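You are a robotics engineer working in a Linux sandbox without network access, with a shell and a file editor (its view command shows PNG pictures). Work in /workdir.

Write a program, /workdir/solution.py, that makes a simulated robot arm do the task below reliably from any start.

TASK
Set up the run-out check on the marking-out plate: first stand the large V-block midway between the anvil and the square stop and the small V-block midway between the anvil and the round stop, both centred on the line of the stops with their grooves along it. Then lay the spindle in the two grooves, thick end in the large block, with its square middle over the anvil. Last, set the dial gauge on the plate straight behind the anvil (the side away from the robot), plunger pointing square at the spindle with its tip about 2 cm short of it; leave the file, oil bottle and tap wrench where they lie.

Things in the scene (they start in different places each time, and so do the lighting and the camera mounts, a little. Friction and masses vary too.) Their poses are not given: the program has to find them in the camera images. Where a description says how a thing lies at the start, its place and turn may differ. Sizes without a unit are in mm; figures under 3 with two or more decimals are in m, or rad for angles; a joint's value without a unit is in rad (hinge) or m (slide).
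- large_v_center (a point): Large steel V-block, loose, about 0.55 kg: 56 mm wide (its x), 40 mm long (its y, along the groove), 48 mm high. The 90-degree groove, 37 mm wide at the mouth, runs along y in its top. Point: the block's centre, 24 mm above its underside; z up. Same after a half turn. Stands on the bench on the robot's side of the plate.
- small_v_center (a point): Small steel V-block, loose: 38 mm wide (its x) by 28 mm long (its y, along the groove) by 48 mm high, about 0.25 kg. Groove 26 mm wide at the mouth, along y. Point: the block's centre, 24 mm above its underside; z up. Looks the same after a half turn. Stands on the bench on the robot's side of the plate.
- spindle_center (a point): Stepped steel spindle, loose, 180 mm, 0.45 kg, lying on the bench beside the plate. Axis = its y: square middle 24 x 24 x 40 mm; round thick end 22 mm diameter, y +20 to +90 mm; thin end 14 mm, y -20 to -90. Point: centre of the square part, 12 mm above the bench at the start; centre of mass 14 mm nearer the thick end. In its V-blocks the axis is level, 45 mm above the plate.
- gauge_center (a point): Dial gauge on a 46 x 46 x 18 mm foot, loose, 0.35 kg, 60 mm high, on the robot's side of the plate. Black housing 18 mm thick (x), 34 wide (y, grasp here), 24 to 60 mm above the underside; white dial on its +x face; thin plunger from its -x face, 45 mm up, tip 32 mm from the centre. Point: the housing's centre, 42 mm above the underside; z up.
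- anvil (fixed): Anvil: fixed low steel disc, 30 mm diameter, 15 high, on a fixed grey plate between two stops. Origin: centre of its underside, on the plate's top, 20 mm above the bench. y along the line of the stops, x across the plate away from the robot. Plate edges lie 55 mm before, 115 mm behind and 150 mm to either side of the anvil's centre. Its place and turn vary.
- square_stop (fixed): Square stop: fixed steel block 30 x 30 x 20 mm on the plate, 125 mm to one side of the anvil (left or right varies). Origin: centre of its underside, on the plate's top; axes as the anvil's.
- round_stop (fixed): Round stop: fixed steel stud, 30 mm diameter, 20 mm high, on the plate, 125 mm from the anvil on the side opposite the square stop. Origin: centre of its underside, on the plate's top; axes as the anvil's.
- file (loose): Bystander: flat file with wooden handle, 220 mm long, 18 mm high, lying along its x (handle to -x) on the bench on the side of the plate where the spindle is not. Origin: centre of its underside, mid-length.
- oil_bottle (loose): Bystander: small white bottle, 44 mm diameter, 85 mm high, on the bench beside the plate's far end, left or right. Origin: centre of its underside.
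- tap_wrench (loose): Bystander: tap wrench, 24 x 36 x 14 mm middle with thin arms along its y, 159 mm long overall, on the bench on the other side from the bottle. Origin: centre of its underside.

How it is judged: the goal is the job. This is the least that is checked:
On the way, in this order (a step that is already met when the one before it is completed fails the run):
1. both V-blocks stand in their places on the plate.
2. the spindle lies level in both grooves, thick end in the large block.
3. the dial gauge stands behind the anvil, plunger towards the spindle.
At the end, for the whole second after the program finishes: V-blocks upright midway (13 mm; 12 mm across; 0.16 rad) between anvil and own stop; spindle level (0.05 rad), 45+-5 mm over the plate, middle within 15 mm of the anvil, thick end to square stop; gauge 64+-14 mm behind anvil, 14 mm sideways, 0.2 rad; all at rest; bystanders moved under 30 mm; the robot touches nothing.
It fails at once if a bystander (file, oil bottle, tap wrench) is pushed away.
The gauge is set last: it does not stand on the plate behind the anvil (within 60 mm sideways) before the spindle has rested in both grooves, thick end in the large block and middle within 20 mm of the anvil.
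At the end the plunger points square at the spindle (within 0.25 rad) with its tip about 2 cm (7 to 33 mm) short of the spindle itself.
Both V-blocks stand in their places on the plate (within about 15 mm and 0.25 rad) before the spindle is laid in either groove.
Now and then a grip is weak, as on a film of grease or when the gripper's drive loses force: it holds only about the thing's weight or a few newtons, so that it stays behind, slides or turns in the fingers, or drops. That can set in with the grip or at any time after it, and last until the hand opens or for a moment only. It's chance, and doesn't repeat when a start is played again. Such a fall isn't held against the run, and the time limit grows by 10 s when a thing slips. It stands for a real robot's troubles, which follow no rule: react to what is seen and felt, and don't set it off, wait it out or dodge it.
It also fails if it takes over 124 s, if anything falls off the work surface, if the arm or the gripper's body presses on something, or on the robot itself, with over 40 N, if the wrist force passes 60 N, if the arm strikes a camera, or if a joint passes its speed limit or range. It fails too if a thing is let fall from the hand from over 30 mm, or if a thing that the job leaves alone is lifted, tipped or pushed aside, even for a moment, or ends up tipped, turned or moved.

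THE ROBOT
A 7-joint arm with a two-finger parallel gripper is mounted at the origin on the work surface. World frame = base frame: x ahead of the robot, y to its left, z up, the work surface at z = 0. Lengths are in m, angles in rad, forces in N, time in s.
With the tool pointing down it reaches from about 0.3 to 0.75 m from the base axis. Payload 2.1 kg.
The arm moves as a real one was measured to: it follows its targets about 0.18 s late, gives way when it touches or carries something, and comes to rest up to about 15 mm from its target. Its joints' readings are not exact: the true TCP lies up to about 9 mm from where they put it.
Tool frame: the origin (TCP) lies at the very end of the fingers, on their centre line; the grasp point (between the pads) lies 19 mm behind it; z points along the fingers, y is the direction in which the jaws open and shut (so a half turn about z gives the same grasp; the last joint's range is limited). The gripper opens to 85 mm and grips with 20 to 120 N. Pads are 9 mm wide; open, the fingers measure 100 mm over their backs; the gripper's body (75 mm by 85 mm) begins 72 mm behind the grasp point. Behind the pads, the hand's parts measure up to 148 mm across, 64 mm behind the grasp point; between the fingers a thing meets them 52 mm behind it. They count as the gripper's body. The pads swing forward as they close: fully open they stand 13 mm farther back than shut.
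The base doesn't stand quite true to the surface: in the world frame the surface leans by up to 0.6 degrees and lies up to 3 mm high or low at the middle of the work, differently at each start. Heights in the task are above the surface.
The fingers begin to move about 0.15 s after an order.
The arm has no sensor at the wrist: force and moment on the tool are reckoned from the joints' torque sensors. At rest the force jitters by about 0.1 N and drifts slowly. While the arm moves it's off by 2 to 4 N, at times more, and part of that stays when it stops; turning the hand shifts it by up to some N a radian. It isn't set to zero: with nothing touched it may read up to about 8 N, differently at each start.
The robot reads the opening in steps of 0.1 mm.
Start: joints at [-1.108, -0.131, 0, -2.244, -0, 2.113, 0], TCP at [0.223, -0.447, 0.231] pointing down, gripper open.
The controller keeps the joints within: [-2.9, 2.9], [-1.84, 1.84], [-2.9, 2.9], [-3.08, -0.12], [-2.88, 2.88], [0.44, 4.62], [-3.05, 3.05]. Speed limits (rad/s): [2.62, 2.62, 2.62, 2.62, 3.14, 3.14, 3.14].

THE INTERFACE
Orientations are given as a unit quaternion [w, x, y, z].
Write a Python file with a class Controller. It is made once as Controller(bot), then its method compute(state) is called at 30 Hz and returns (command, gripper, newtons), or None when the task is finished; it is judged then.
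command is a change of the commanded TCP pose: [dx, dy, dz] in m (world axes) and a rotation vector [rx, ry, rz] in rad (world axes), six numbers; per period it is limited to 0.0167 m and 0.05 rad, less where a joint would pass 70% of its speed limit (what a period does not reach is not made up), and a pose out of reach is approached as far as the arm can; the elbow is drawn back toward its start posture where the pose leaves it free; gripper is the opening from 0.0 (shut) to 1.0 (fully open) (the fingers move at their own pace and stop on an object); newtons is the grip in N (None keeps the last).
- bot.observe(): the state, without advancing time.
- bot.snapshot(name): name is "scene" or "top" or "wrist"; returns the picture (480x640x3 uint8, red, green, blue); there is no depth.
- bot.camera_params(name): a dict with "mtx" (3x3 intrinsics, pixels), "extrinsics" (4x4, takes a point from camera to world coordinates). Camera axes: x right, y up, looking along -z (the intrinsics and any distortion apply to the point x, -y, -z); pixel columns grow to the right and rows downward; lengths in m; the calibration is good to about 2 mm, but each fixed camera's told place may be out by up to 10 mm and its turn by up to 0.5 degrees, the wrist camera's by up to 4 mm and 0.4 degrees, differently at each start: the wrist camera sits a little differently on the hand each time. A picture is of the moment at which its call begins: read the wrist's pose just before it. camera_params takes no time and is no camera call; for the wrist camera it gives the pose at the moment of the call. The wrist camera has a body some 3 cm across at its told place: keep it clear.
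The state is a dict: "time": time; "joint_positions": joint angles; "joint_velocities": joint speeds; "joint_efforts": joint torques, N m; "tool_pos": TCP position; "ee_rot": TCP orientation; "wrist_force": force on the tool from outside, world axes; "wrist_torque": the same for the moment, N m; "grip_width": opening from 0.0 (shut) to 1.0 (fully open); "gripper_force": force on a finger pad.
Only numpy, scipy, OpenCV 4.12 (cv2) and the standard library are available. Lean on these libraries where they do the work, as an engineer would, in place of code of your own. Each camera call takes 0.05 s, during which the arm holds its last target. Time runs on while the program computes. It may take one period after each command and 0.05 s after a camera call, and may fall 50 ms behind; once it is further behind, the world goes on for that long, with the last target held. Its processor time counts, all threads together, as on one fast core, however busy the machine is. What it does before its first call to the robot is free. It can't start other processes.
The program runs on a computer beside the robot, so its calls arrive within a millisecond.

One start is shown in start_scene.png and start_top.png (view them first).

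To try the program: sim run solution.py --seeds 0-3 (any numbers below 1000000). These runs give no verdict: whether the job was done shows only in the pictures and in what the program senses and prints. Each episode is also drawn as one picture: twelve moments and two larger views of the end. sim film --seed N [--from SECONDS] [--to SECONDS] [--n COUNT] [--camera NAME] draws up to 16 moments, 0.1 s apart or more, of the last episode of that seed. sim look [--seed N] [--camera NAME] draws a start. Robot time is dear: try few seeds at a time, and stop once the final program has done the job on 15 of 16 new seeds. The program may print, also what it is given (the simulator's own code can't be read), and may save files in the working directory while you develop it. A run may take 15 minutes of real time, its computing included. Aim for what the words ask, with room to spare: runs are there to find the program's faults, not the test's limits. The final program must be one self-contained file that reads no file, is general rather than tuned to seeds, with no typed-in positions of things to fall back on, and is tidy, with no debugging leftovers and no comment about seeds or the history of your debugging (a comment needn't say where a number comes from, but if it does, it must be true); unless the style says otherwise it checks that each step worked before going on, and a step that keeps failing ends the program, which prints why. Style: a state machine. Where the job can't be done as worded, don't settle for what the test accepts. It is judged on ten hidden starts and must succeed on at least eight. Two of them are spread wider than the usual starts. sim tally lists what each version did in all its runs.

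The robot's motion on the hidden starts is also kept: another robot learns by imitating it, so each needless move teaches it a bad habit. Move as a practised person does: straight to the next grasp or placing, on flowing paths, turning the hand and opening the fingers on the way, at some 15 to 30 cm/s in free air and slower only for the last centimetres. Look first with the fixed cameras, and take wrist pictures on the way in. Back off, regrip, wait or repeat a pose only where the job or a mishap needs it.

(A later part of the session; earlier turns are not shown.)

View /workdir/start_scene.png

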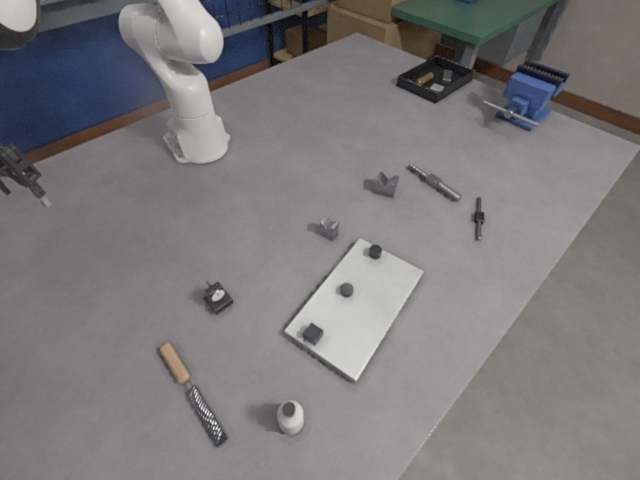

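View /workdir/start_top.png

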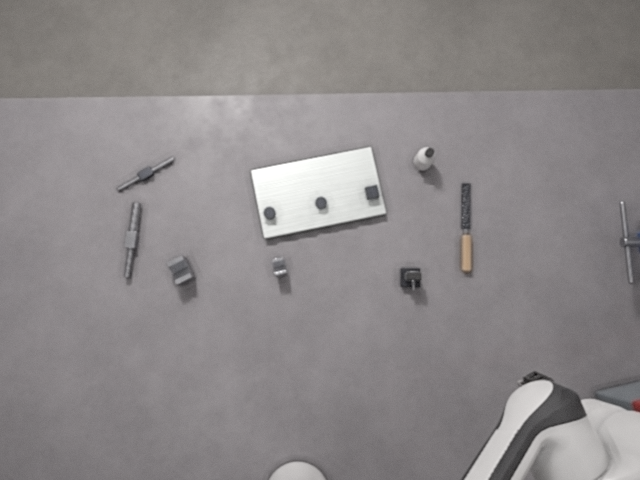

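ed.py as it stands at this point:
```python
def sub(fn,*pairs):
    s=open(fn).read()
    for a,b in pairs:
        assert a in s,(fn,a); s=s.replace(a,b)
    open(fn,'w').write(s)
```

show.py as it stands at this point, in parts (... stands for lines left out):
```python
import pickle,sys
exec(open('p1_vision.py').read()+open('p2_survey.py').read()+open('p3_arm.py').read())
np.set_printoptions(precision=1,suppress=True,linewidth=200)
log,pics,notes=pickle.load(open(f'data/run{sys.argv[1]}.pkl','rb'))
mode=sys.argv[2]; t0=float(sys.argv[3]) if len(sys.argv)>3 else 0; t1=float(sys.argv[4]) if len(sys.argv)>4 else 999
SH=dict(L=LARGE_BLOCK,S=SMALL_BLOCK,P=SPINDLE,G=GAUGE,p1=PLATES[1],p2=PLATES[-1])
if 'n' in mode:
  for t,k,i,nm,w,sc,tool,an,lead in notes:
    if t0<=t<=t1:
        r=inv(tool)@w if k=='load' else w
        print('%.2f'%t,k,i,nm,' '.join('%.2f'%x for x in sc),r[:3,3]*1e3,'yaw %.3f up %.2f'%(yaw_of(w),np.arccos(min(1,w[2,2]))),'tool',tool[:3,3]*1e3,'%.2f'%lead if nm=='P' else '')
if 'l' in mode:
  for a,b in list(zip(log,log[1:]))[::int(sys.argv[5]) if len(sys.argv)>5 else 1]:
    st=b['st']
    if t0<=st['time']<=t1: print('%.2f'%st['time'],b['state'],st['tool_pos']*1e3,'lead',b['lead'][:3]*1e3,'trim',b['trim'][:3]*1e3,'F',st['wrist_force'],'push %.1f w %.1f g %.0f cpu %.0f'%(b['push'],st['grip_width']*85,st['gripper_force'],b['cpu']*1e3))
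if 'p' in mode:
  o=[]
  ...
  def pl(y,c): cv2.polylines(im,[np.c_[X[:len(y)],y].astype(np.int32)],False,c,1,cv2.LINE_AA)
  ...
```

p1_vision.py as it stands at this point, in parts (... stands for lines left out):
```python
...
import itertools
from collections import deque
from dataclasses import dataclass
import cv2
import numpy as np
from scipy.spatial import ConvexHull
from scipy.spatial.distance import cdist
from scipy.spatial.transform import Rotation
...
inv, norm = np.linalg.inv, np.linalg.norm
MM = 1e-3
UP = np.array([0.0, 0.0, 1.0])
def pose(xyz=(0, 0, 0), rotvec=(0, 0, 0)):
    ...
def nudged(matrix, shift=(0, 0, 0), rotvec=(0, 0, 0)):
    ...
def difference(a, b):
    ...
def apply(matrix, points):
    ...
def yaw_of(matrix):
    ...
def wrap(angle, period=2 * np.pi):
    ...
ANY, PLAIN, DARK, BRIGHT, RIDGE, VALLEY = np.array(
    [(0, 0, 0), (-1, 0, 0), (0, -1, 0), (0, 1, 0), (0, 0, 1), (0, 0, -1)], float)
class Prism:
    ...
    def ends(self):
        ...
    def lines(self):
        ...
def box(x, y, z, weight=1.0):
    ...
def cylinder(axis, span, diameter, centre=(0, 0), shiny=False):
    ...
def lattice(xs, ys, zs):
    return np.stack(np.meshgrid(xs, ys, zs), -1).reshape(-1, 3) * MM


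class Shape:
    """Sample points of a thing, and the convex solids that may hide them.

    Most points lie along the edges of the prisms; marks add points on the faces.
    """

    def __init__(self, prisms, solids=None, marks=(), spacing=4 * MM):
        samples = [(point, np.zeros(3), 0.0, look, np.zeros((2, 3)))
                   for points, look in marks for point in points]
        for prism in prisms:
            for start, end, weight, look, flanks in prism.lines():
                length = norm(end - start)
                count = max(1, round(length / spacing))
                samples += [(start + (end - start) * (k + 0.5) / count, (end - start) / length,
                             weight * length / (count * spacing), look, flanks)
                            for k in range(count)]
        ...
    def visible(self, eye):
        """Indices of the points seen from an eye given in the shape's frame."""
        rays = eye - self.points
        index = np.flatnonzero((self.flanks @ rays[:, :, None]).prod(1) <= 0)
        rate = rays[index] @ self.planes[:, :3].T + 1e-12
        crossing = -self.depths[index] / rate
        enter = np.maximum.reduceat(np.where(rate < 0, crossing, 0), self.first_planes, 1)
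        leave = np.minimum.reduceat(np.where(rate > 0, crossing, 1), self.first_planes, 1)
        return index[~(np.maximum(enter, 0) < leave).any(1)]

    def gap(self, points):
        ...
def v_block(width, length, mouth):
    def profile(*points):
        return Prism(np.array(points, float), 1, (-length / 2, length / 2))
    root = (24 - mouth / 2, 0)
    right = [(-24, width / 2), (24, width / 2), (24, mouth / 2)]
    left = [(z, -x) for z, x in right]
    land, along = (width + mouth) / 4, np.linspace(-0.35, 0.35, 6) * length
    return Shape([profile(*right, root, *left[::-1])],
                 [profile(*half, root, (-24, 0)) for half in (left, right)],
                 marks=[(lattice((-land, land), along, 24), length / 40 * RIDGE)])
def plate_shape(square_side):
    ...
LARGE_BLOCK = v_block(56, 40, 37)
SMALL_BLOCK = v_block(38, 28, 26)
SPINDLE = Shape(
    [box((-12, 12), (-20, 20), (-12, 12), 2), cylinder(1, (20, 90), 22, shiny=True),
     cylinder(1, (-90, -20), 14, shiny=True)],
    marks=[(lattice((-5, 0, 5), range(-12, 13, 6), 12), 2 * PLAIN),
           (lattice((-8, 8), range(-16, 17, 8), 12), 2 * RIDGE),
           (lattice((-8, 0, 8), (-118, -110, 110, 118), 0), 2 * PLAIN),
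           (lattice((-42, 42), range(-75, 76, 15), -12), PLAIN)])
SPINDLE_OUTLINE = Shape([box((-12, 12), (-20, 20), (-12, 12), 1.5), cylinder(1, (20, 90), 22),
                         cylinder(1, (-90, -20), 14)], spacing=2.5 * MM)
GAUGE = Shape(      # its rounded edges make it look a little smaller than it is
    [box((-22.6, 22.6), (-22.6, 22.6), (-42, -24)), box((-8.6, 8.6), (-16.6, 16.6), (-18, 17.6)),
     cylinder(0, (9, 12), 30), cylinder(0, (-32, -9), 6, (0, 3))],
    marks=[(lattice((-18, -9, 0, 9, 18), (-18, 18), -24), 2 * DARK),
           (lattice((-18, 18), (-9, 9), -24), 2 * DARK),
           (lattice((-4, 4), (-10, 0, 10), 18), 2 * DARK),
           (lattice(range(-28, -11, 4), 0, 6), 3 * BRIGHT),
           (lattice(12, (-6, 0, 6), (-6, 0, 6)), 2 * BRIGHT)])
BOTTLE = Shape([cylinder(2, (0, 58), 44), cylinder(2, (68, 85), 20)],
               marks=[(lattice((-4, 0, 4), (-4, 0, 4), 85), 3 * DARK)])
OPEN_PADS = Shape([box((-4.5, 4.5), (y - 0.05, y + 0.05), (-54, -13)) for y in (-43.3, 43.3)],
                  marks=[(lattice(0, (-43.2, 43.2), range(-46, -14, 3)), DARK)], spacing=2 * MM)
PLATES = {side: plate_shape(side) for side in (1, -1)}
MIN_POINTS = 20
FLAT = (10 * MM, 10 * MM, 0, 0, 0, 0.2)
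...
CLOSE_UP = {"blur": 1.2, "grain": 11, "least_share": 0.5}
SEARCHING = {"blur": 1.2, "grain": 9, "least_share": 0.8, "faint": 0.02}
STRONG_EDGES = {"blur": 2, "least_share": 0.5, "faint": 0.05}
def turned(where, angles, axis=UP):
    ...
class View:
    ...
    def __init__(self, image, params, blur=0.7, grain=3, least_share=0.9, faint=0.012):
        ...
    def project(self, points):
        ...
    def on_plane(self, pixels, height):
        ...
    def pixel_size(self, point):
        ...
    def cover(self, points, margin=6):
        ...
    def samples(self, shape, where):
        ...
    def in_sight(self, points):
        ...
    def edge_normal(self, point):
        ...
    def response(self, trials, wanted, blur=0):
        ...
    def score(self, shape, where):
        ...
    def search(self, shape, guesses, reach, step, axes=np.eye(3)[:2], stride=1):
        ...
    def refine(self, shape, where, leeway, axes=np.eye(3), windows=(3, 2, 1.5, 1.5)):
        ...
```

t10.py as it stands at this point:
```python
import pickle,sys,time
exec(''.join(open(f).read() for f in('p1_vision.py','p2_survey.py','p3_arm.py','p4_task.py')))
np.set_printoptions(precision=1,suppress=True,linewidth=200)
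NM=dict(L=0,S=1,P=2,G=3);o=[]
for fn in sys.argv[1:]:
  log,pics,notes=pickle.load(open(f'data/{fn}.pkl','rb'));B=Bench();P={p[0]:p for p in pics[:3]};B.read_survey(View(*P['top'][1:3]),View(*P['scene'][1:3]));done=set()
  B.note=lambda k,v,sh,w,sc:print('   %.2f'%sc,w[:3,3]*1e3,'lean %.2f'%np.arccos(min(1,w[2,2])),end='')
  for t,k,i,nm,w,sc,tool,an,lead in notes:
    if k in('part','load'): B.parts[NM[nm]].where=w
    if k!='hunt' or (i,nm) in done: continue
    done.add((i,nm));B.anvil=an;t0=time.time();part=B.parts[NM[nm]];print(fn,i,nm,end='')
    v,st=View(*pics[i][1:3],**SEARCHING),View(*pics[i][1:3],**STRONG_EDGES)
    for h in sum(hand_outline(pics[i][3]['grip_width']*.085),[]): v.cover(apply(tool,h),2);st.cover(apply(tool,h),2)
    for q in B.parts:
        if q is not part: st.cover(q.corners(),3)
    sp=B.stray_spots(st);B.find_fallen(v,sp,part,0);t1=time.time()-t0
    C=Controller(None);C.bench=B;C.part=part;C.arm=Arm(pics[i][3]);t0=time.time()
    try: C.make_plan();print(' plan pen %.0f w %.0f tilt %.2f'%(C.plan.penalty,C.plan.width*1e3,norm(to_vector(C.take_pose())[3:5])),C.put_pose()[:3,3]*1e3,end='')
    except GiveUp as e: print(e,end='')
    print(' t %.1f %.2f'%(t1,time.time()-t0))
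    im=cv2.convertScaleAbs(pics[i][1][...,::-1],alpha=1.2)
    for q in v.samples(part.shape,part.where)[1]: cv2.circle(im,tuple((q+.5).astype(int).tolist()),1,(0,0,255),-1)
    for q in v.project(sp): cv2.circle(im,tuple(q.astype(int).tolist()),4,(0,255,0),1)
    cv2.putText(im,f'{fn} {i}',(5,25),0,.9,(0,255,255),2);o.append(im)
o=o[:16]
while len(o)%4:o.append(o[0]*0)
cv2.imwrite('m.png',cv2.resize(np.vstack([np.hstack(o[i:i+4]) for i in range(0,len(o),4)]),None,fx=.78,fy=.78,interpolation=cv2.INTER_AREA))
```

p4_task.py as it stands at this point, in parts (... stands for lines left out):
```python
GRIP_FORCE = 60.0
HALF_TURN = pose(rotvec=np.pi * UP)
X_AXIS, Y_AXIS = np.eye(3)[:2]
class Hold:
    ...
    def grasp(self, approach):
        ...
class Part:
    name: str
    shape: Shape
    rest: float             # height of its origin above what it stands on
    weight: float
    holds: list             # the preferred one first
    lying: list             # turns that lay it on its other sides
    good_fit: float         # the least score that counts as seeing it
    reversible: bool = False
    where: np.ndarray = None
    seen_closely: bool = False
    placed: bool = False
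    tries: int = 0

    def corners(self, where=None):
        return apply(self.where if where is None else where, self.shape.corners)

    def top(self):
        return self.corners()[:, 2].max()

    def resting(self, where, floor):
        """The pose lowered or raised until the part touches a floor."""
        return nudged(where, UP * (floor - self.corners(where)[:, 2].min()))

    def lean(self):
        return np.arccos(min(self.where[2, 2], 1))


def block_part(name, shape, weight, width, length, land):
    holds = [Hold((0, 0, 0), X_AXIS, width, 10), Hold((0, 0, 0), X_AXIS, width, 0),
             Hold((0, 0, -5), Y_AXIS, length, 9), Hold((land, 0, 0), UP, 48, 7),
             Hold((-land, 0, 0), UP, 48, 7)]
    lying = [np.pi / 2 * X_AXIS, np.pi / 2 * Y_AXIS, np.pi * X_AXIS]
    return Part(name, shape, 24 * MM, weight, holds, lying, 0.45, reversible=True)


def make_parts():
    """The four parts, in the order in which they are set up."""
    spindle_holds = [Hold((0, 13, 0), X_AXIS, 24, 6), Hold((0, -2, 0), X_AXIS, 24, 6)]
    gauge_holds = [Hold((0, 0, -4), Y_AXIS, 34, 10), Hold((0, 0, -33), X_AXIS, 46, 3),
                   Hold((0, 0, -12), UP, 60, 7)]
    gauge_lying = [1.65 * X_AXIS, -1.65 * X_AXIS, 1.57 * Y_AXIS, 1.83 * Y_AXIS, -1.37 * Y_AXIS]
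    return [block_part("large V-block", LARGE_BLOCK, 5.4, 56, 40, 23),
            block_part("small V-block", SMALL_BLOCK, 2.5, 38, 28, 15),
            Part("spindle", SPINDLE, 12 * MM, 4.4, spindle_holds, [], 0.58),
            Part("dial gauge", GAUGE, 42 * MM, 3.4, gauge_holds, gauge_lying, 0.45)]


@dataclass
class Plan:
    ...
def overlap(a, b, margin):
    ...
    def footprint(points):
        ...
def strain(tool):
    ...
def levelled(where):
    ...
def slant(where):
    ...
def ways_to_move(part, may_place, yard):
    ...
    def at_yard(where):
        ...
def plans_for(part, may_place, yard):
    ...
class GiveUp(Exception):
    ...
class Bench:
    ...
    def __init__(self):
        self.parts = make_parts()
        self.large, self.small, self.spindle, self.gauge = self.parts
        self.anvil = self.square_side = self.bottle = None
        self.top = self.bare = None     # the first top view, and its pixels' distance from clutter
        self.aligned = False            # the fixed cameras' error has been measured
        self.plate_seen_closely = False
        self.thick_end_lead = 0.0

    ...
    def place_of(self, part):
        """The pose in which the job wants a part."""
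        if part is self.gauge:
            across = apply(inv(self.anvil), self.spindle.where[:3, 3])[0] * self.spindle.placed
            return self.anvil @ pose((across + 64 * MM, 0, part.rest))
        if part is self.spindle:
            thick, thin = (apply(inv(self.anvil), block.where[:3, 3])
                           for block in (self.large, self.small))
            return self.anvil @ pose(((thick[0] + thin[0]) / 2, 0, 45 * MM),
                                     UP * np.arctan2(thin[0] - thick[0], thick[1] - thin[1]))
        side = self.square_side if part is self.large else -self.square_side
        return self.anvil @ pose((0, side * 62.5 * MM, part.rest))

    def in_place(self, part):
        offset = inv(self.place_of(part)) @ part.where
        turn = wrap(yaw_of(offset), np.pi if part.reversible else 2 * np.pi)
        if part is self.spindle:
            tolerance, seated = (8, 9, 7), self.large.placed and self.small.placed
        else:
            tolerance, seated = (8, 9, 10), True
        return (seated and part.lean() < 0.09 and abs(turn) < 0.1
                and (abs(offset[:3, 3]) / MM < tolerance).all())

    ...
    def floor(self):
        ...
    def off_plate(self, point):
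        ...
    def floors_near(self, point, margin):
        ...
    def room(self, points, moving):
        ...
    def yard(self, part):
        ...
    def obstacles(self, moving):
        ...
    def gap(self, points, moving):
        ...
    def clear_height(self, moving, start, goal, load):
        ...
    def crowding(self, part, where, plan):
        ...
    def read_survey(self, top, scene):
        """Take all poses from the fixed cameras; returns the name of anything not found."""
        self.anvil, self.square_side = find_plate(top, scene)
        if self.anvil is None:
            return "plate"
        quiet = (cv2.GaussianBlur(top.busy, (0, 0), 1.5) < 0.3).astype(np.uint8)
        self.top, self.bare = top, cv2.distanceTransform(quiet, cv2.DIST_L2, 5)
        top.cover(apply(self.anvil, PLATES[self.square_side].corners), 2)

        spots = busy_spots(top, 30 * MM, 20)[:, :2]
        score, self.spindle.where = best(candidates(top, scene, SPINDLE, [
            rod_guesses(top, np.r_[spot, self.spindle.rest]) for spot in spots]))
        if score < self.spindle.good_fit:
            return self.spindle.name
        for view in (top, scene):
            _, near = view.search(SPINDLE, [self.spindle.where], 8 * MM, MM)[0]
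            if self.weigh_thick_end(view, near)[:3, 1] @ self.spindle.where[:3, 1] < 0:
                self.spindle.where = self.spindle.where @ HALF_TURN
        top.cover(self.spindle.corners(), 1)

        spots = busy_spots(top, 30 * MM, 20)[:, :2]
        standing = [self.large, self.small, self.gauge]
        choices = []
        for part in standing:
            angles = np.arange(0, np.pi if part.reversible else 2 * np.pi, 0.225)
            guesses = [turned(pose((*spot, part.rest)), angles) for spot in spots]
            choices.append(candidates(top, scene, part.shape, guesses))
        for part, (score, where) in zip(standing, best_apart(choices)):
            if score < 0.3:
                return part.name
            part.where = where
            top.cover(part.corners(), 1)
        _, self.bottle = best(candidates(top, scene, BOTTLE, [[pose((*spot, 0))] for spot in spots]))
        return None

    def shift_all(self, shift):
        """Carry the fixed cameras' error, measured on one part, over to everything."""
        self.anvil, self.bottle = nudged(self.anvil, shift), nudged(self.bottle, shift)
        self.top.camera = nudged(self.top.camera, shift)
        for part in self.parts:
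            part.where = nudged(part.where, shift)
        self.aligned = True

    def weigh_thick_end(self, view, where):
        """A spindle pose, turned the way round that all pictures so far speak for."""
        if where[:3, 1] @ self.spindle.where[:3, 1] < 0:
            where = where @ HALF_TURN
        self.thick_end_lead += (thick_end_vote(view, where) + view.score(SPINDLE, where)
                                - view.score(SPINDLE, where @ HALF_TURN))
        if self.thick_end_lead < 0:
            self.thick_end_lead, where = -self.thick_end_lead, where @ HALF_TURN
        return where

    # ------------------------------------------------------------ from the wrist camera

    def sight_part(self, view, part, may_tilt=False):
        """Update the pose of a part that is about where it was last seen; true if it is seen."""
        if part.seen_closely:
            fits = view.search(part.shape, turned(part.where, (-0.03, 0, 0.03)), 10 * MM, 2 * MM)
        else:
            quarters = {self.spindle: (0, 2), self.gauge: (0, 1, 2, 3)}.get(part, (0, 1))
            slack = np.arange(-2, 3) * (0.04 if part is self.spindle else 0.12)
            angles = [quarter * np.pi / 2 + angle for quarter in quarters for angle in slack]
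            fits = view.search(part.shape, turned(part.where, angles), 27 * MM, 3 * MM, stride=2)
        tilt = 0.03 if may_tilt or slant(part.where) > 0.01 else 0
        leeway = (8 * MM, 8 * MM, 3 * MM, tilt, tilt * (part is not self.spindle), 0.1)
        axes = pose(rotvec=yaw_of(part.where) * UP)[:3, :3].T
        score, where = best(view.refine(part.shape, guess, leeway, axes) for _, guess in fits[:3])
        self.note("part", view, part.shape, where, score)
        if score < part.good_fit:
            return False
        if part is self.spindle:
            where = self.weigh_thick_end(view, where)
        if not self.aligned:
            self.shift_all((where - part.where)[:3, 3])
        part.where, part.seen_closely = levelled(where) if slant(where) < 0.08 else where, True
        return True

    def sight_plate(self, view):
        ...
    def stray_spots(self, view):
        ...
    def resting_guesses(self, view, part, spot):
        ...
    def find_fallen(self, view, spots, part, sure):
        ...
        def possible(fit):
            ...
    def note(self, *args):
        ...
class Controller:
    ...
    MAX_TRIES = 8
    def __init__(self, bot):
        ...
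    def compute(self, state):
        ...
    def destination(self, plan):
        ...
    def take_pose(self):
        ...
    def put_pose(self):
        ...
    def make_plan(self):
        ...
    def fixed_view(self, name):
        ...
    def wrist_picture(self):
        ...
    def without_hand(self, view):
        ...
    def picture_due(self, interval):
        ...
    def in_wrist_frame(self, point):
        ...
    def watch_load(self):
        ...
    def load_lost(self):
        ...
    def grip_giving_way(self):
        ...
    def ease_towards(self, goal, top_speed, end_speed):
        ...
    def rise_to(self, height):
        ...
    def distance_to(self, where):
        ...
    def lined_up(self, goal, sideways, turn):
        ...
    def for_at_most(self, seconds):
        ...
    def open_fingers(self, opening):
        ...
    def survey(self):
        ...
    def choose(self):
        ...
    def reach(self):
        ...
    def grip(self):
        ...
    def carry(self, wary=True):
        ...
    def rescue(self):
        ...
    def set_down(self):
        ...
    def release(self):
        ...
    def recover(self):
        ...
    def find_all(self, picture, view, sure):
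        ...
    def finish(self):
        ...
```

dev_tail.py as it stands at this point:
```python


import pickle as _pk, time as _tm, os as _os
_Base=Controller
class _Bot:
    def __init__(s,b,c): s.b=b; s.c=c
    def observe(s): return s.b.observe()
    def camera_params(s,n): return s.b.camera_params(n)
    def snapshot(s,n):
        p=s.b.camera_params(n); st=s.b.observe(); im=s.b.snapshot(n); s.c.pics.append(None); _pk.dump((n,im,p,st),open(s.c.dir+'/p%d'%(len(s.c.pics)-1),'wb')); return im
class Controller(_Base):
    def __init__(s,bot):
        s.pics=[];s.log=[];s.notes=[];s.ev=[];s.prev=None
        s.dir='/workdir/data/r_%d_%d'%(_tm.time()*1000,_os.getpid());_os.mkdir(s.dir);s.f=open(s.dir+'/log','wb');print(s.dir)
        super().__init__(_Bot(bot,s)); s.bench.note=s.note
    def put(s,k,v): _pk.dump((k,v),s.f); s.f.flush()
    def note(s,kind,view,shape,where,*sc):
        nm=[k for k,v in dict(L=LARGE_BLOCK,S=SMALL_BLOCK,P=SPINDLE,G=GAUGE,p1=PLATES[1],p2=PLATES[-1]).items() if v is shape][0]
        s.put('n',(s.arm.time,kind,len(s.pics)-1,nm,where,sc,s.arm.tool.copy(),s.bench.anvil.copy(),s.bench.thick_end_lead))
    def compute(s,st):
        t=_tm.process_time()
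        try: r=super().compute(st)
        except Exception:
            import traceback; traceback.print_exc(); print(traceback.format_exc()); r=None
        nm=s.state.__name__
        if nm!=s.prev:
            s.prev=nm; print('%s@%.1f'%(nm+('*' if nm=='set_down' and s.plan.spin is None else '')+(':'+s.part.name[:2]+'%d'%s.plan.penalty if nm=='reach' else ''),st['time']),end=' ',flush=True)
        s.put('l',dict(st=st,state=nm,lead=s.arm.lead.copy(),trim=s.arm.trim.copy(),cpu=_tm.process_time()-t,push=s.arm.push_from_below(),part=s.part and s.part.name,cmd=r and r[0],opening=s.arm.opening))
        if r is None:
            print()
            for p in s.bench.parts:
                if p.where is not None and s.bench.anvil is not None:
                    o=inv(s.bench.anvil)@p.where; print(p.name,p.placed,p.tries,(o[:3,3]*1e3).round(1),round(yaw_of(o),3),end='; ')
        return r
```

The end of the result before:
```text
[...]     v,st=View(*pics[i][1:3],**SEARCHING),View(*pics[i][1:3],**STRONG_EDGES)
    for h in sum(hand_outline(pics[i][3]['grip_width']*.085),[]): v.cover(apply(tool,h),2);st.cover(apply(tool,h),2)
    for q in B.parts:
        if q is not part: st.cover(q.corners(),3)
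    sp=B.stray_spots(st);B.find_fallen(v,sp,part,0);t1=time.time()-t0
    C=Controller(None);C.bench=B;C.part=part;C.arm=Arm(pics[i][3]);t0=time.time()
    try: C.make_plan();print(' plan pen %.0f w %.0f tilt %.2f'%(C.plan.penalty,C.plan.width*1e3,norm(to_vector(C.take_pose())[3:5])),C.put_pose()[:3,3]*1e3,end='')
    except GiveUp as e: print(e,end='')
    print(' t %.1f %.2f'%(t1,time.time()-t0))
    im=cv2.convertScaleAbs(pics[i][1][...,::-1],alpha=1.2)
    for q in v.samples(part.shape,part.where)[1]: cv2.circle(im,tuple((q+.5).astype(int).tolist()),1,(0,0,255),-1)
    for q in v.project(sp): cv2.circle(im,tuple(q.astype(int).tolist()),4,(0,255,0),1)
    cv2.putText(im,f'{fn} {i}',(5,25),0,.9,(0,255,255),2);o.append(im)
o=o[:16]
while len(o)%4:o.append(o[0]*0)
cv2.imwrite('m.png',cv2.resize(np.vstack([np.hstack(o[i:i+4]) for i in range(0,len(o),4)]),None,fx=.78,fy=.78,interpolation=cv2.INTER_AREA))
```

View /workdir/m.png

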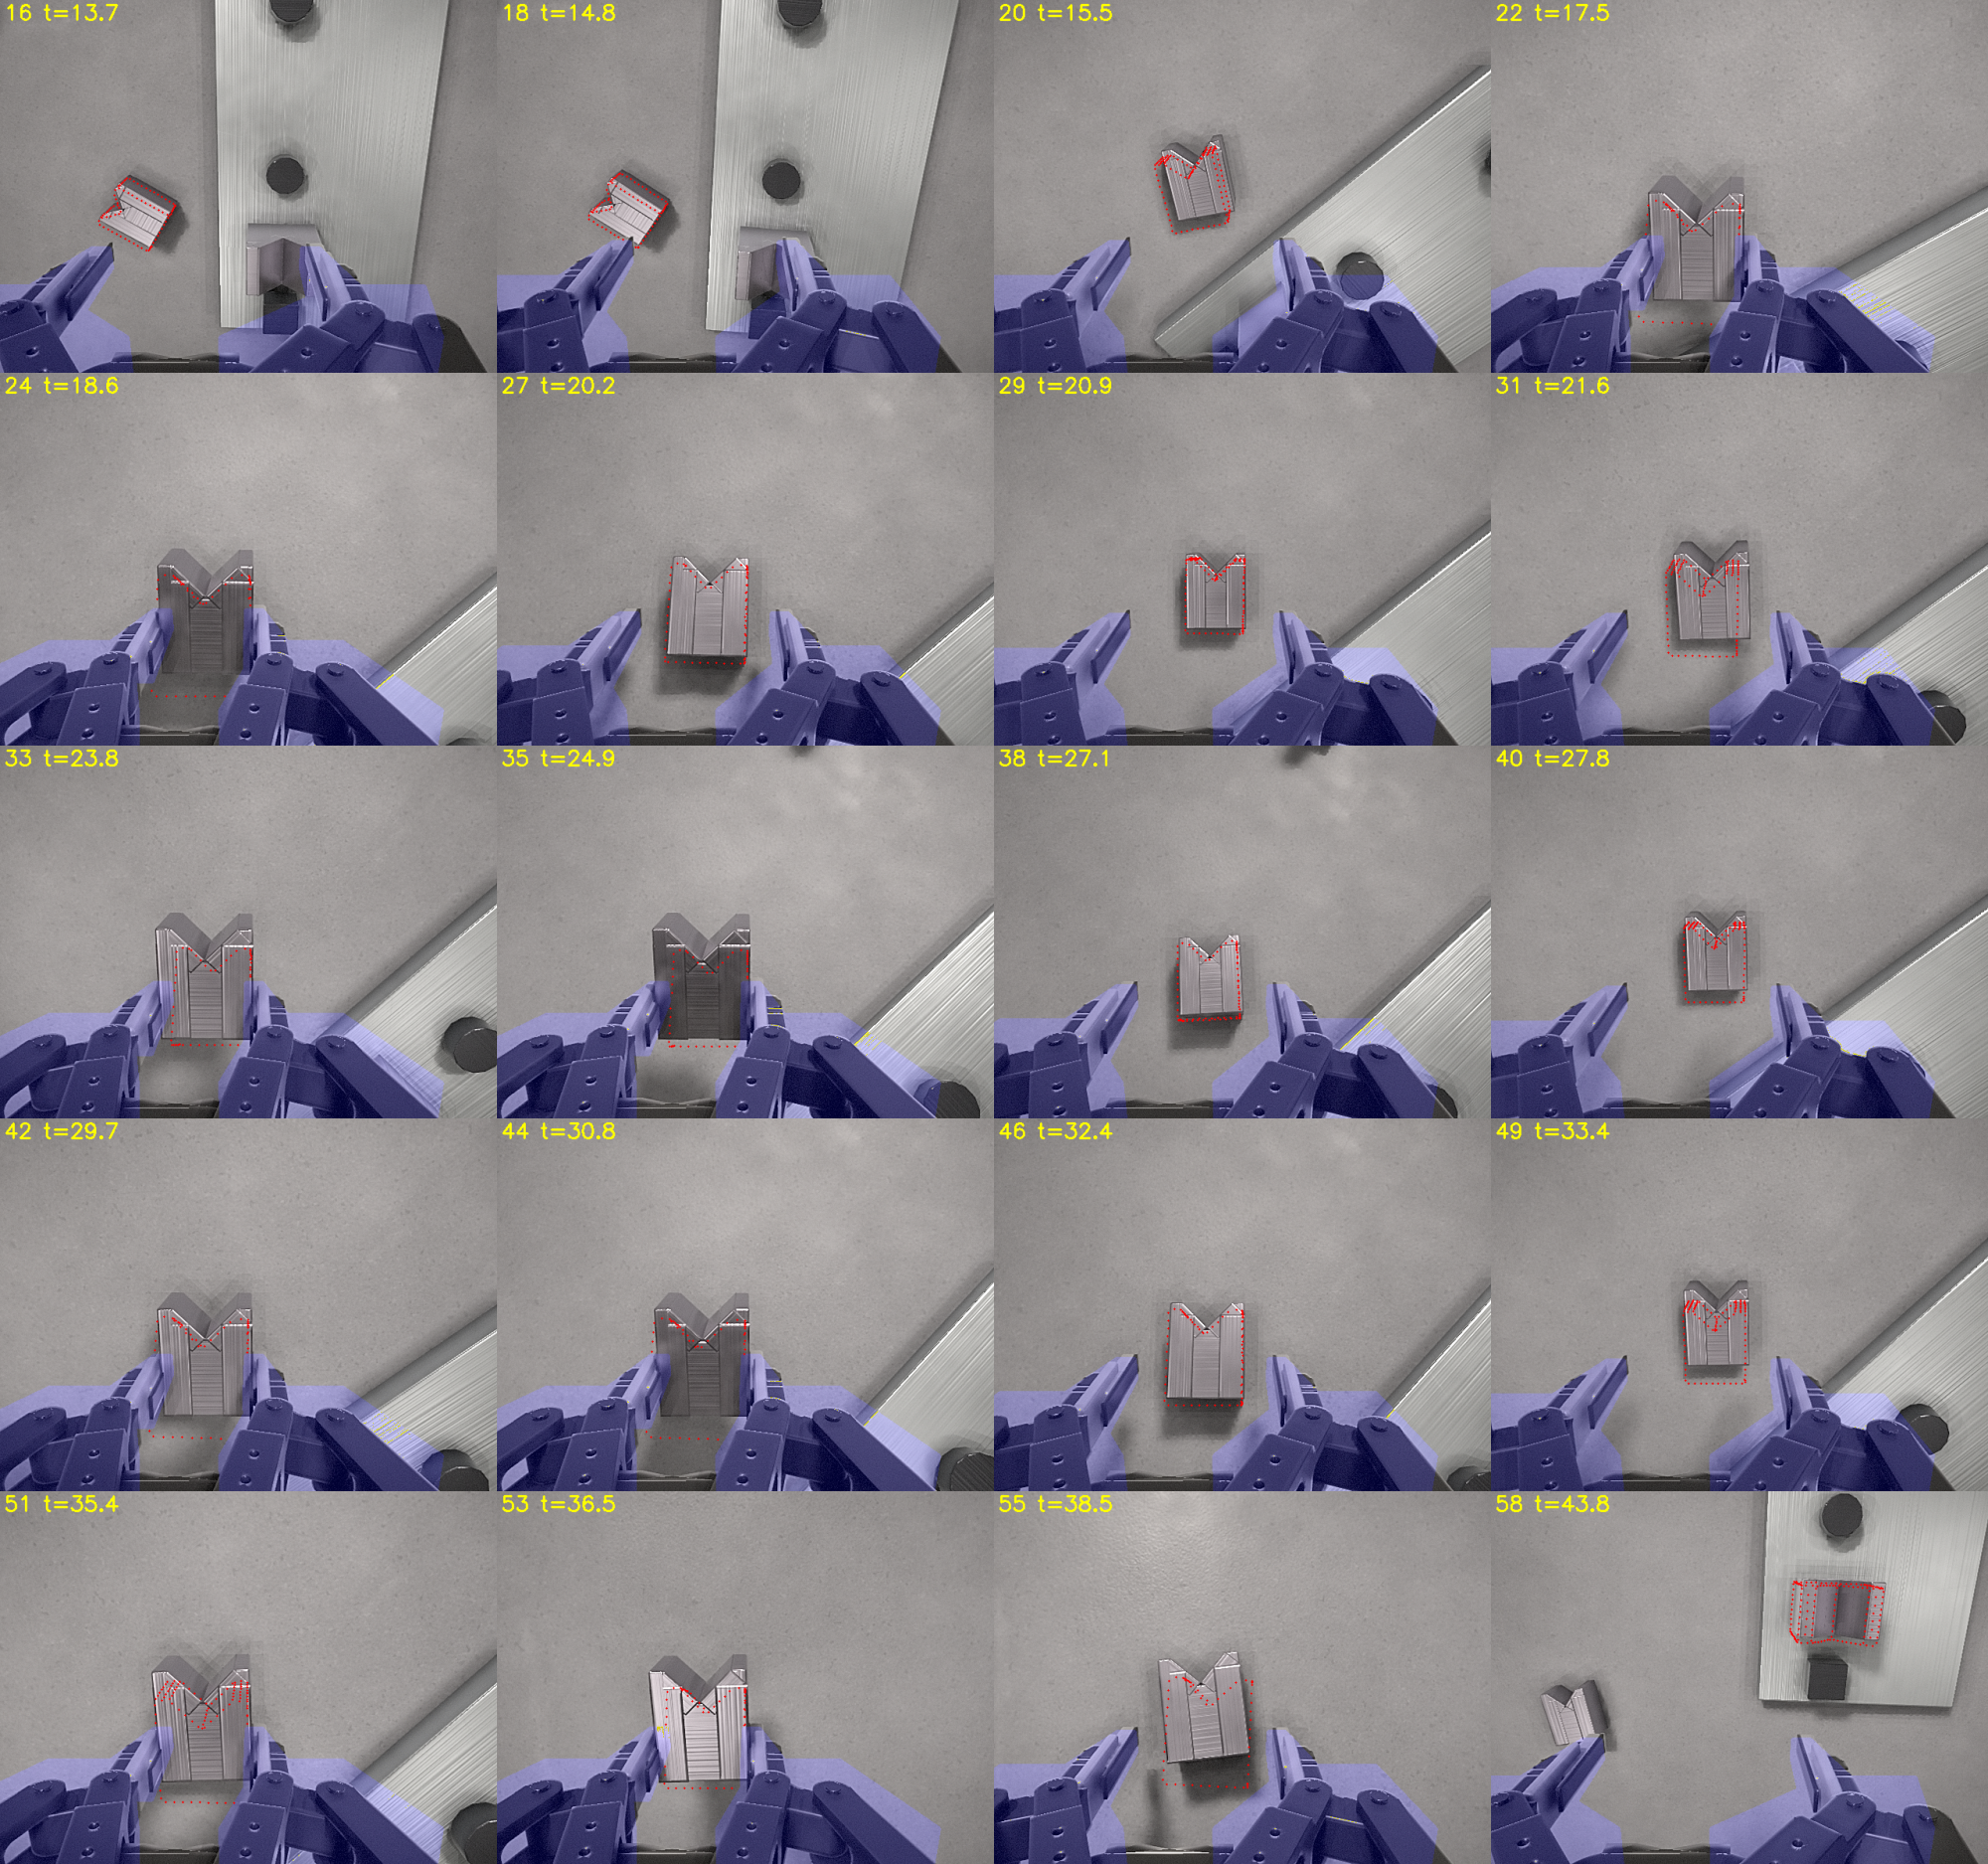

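```bash
cd /workdir; cat > e1.py <<'EOF'
from ed import sub
sub('p1_vision.py',
("""    Most points lie along the edges of the prisms; marks add points on the faces.
    \"\"\"

    def __init__(self, prisms, solids=None, marks=(), spacing=4 * MM):
        samples =""","""    Most points lie along the edges of the prisms; marks add points on the faces.
    Marks that hold only for a view from above are dropped beyond a given slant.
    \"\"\"

    def __init__(self, prisms, solids=None, marks=(), mark_slant=np.pi, spacing=4 * MM):
        self.mark_count = sum(len(points) for points, _ in marks)
        self.mark_slant = mark_slant
        samples ="""),
("""        index = np.flatnonzero((self.flanks @ rays[:, :, None]).prod(1) <= 0)
""","""        index = np.flatnonzero((self.flanks @ rays[:, :, None]).prod(1) <= 0)
        if np.arccos(eye[2] / norm(eye)) > self.mark_slant:
            index = index[index >= self.mark_count]
"""),
("length / 40 * RIDGE)])","length / 40 * RIDGE)],\n                 mark_slant=1.05)"))
sub('p4_task.py',
("""    reversible: bool = False
    where: np.ndarray = None
""","""    reversible: bool = False
    end_for_end: np.ndarray = None      # a turn that leaves it looking much the same
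    confidence: float = 0.0             # how far the pictures favour its pose over that twin
    fallen: bool = False
    where: np.ndarray = None
"""),
("0.45, reversible=True)","0.45, True, pose(rotvec=np.pi * Y_AXIS))"),
("spindle_holds, [], 0.58)","spindle_holds, [], 0.58, False, HALF_TURN)"),
("""    def lean(self):
        return np.arccos(min(self.where[2, 2], 1))
""","""    def lean(self):
        return np.arccos(np.clip(self.where[2, 2], -1, 1))

    def right_way_round(self, view, where):
        \"\"\"A fitted pose or its twin, whichever all the pictures so far speak for.\"\"\"
        if self.end_for_end is None or not (self.fallen or self.shape is SPINDLE):
            return where
        where, twin = sorted((where, where @ self.end_for_end),
                             key=lambda one: self.turn_between(one, self.where))
        self.confidence += view.score(self.shape, where) - view.score(self.shape, twin)
        if self.shape is SPINDLE:
            self.confidence += thick_end_vote(view, where)
        if self.confidence < 0:
            self.confidence, where = -self.confidence, twin
        return where

    def turn_between(self, a, b):
        \"\"\"How far apart two of the part's poses are in angle.\"\"\"
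        spins = (np.eye(4), HALF_TURN)[:1 + self.reversible]
        return min(norm(difference(a @ spin, b)[3:]) for spin in spins)
"""),
("""        self.thick_end_lead = 0.0
""",""),
("""            if self.weigh_thick_end(view, near)[:3, 1] @ self.spindle.where[:3, 1] < 0:""",
"""            if self.spindle.turn_between(self.spindle.right_way_round(view, near), near) > 1:"""),
("""    def weigh_thick_end(self, view, where):
        \"\"\"A spindle pose, turned the way round that all pictures so far speak for.\"\"\"
        if where[:3, 1] @ self.spindle.where[:3, 1] < 0:
            where = where @ HALF_TURN
        self.thick_end_lead += (thick_end_vote(view, where) + view.score(SPINDLE, where)
                                - view.score(SPINDLE, where @ HALF_TURN))
        if self.thick_end_lead < 0:
            self.thick_end_lead, where = -self.thick_end_lead, where @ HALF_TURN
        return where

""",""),
("""        leeway = (8 * MM, 8 * MM, 3 * MM, tilt,""","""        rise = 0 if part.lean() > 0.7 and not tilt else 3 * MM
        leeway = (8 * MM, 8 * MM, rise, tilt,"""),
("""        if part is self.spindle:
            where = self.weigh_thick_end(view, where)
        if not self.aligned:""","""        where = part.right_way_round(view, where)
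        if not self.aligned:"""),
("""        if part is self.spindle:
            self.thick_end_lead = min(self.thick_end_lead, 0.1)
            where = self.weigh_thick_end(view, where)
        part.where, part.seen_closely = where, True
""","""        part.fallen, part.confidence = True, min(part.confidence, 0.1) * (part is self.spindle)
        part.where, part.seen_closely = part.right_way_round(view, where), True
"""))
sub('dev_tail.py',("s.bench.thick_end_lead","[p.confidence for p in s.bench.parts]"))
sub('show.py',("'%.2f'%lead if nm=='P' else ''","np.round(lead,2).tolist()"))
EOF
python3 e1.py
cat > t11.py <<'EOF'
import pickle,sys,time
exec(''.join(open(f).read() for f in('p1_vision.py','p2_survey.py','p3_arm.py','p4_task.py')))
np.set_printoptions(precision=1,suppress=True,linewidth=200)
NM=dict(L=0,S=1,P=2,G=3);o=[]
fn,nm=sys.argv[1:3]
log,pics,notes=pickle.load(open(f'data/{fn}.pkl','rb'));B=Bench();P={p[0]:p for p in pics[:3]};B.read_survey(View(*P['top'][1:3]),View(*P['scene'][1:3]));B.aligned=True
C=Controller(None);C.arm=Arm(pics[0][3]);err=camera_error(View(*pics[0][1:3],**CLOSE_UP),C.arm.tool)
part=B.parts[NM[nm]]
B.note=lambda k,v,sh,w,sc:print('   %.2f'%sc,end='')
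for grp in sys.argv[3:]:
  a,b=map(int,grp.split('-'))
  for i in range(a,b+1):
    for t,k,j,n,w,sc,tool,an,lead in notes:
        if j<i and k=='part' and n!=nm: B.parts[NM[n]].where=w
        if j==i: B.anvil=an;kind=k;old=w
    arm=Arm(pics[i][3]);C.arm=arm
    pic=pics[i][1],dict(mtx=pics[i][2]['mtx'],extrinsics=nudged(np.array(pics[i][2]['extrinsics']),-arm.tool[:3,:3]@err))
    print(i,end='')
    if kind=='hunt':
        v,st=C.without_hand(View(*pic,**SEARCHING)),C.without_hand(View(*pic,**STRONG_EDGES))
        for q in B.parts:
            if q is not part: st.cover(q.corners(),3)
        B.find_fallen(v,B.stray_spots(st),part,0)
    else:
        if i==a: part.where=old;part.fallen=part.seen_closely=True;part.confidence=0
        v=C.without_hand(View(*pic,**CLOSE_UP));B.sight_part(v,part)
    print(' ',part.where[:3,3]*1e3,part.where[:3,2],'conf %.2f'%part.confidence)
    im=cv2.convertScaleAbs(pics[i][1][...,::-1],alpha=1.2)
    for q in v.samples(part.shape,part.where)[1]: cv2.circle(im,tuple((q+.5).astype(int).tolist()),1,(0,0,255),-1)
    c=np.clip(v.project(part.where[:3,3]).astype(int),(130,130),(510,350));im=cv2.resize(im[c[1]-130:c[1]+130,c[0]-130:c[0]+130],(330,330))
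    cv2.putText(im,f'{i}',(5,25),0,.9,(0,255,255),2);o.append(im)
while len(o)%6:o.append(o[0]*0)
cv2.imwrite(fn+'.png',np.vstack([np.hstack(o[i:i+6]) for i in range(0,len(o),6)]))
EOF
cp data/run5.pkl data/drop5.pkl; cp data/run8.pkl data/drop8.pkl; cp data/run6.pkl data/drop6.pkl; cp data/run7.pkl data/drop7.pkl
export OMP_NUM_THREADS=1; python3 t11.py drop5 S 16-21 26-31 56-57 64-67;python3 t11.py drop8 S 16-23 31-37 44-50; python3 -c "
import cv2,numpy as np
cv2.imwrite('m.png',np.vstack([cv2.imread('drop5.png'),cv2.imread('drop8.png')]))"
```

View /workdir/m.png

```text
16   0.75   0.75  [567.3 -55.2  14. ] [-0.8  0.6  0. ] conf 0.13
17   0.76  [567.4 -55.2  14. ] [-0.8  0.6  0. ] conf 0.26
18   0.78  [567.3 -55.1  14. ] [-0.8  0.6  0. ] conf 0.42
19   0.78  [567.5 -53.9  14. ] [-0.8  0.6  0. ] conf 0.57
20   0.68  [567.8 -52.   14. ] [-0.8  0.6  0. ] conf 0.70
21   0.76  [568.  -50.1  14. ] [-0.8  0.6  0. ] conf 0.89
26   0.78  [548.8 -61.   11.4] [-0.7  0.7 -0. ] conf 0.20
27   0.78  [549.1 -61.2  11.4] [-0.7  0.7 -0. ] conf 0.41
28   0.76  [548.9 -63.   11.4] [-0.7  0.7 -0. ] conf 0.59
29   0.72  [550.7 -62.3  11.4] [-0.7  0.7 -0. ] conf 0.70
30   0.74  [552.7 -60.6  11.4] [-0.7  0.7 -0. ] conf 0.89
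31   0.72  [552.9 -59.4  11.4] [-0.7  0.7 -0. ] conf 1.08
56   0.57   0.57  [ 460.9 -177.4   15.9] [-0.2  1.   0. ] conf 0.11
57   0.57   0.57  [ 461.  -182.    15.7] [-0.2  1.   0. ] conf 0.12
64   0.58  [ 463.1 -173.4   16. ] [-0.1  1.   0. ] conf 0.06
65   0.58  [ 462.8 -171.    16. ] [-0.1  1.   0. ] conf 0.16
66   0.65  [ 463.2 -168.7   16. ] [-0.1  1.   0. ] conf 0.26
67   0.64  [ 462.7 -167.6   16. ] [-0.1  1.   0. ] conf 0.38
16   0.68   0.68  [558.9  36.9  18.4] [-0.7 -0.8 -0. ] conf 0.06
17   0.75  [558.7  37.1  18.4] [-0.7 -0.8 -0. ] conf 0.12
18   0.76  [558.7  37.1  18.4] [-0.7 -0.8 -0. ] conf 0.18
19   0.72  [559.1  37.5  18.4] [-0.6 -0.8 -0. ] conf 0.27
20   0.77  [558.9  37.   18.4] [-0.7 -0.8 -0. ] conf 0.43
21   0.68  [557.4  35.2  18.4] [-0.7 -0.7 -0. ] conf 0.55
22   0.49  [553.3  30.6  18.4] [-0.7 -0.7 -0. ] conf 0.63
23   0.50  [549.6  29.   18.4] [-0.6 -0.8 -0. ] conf 0.73
31   0.66   0.66  [444.7 -54.4  19.5] [-0.6 -0.8  0. ] conf 0.03
32   0.69  [444.1 -54.2  19.5] [-0.6 -0.8  0. ] conf 0.08
33   0.70  [444.1 -53.9  19.5] [-0.6 -0.8  0. ] conf 0.11
34   0.77  [442.8 -52.3  19.5] [-0.6 -0.8  0. ] conf 0.09
35   0.73  [442.7 -52.   19.5] [-0.5 -0.9  0. ] conf 0.07
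36   0.68  [441.  -49.7  19.5] [-0.5 -0.9  0. ] conf 0.09
37   0.68  [438.8 -48.3  19.5] [-0.6 -0.8  0. ] conf 0.14
44   0.70  [ 366.  -108.5   26. ] [-0. -0. -1.] conf 0.03
45   0.71  [ 364.7 -111.8   26. ] [-0. -0. -1.] conf 0.13
46   0.82  [ 365.9 -111.1   26. ] [-0. -0. -1.] conf 0.15
47   0.75  [ 365.6 -108.5   26. ] [-0. -0. -1.] conf 0.27
48   0.71  [ 364.8 -107.5   26. ] [-0. -0. -1.] conf 0.34
49   0.69  [ 364.6 -108.1   26. ] [-0. -0. -1.] conf 0.48
50   0.73  [ 363.6 -108.3   26. ] [-0. -0. -1.] conf 0.69
```

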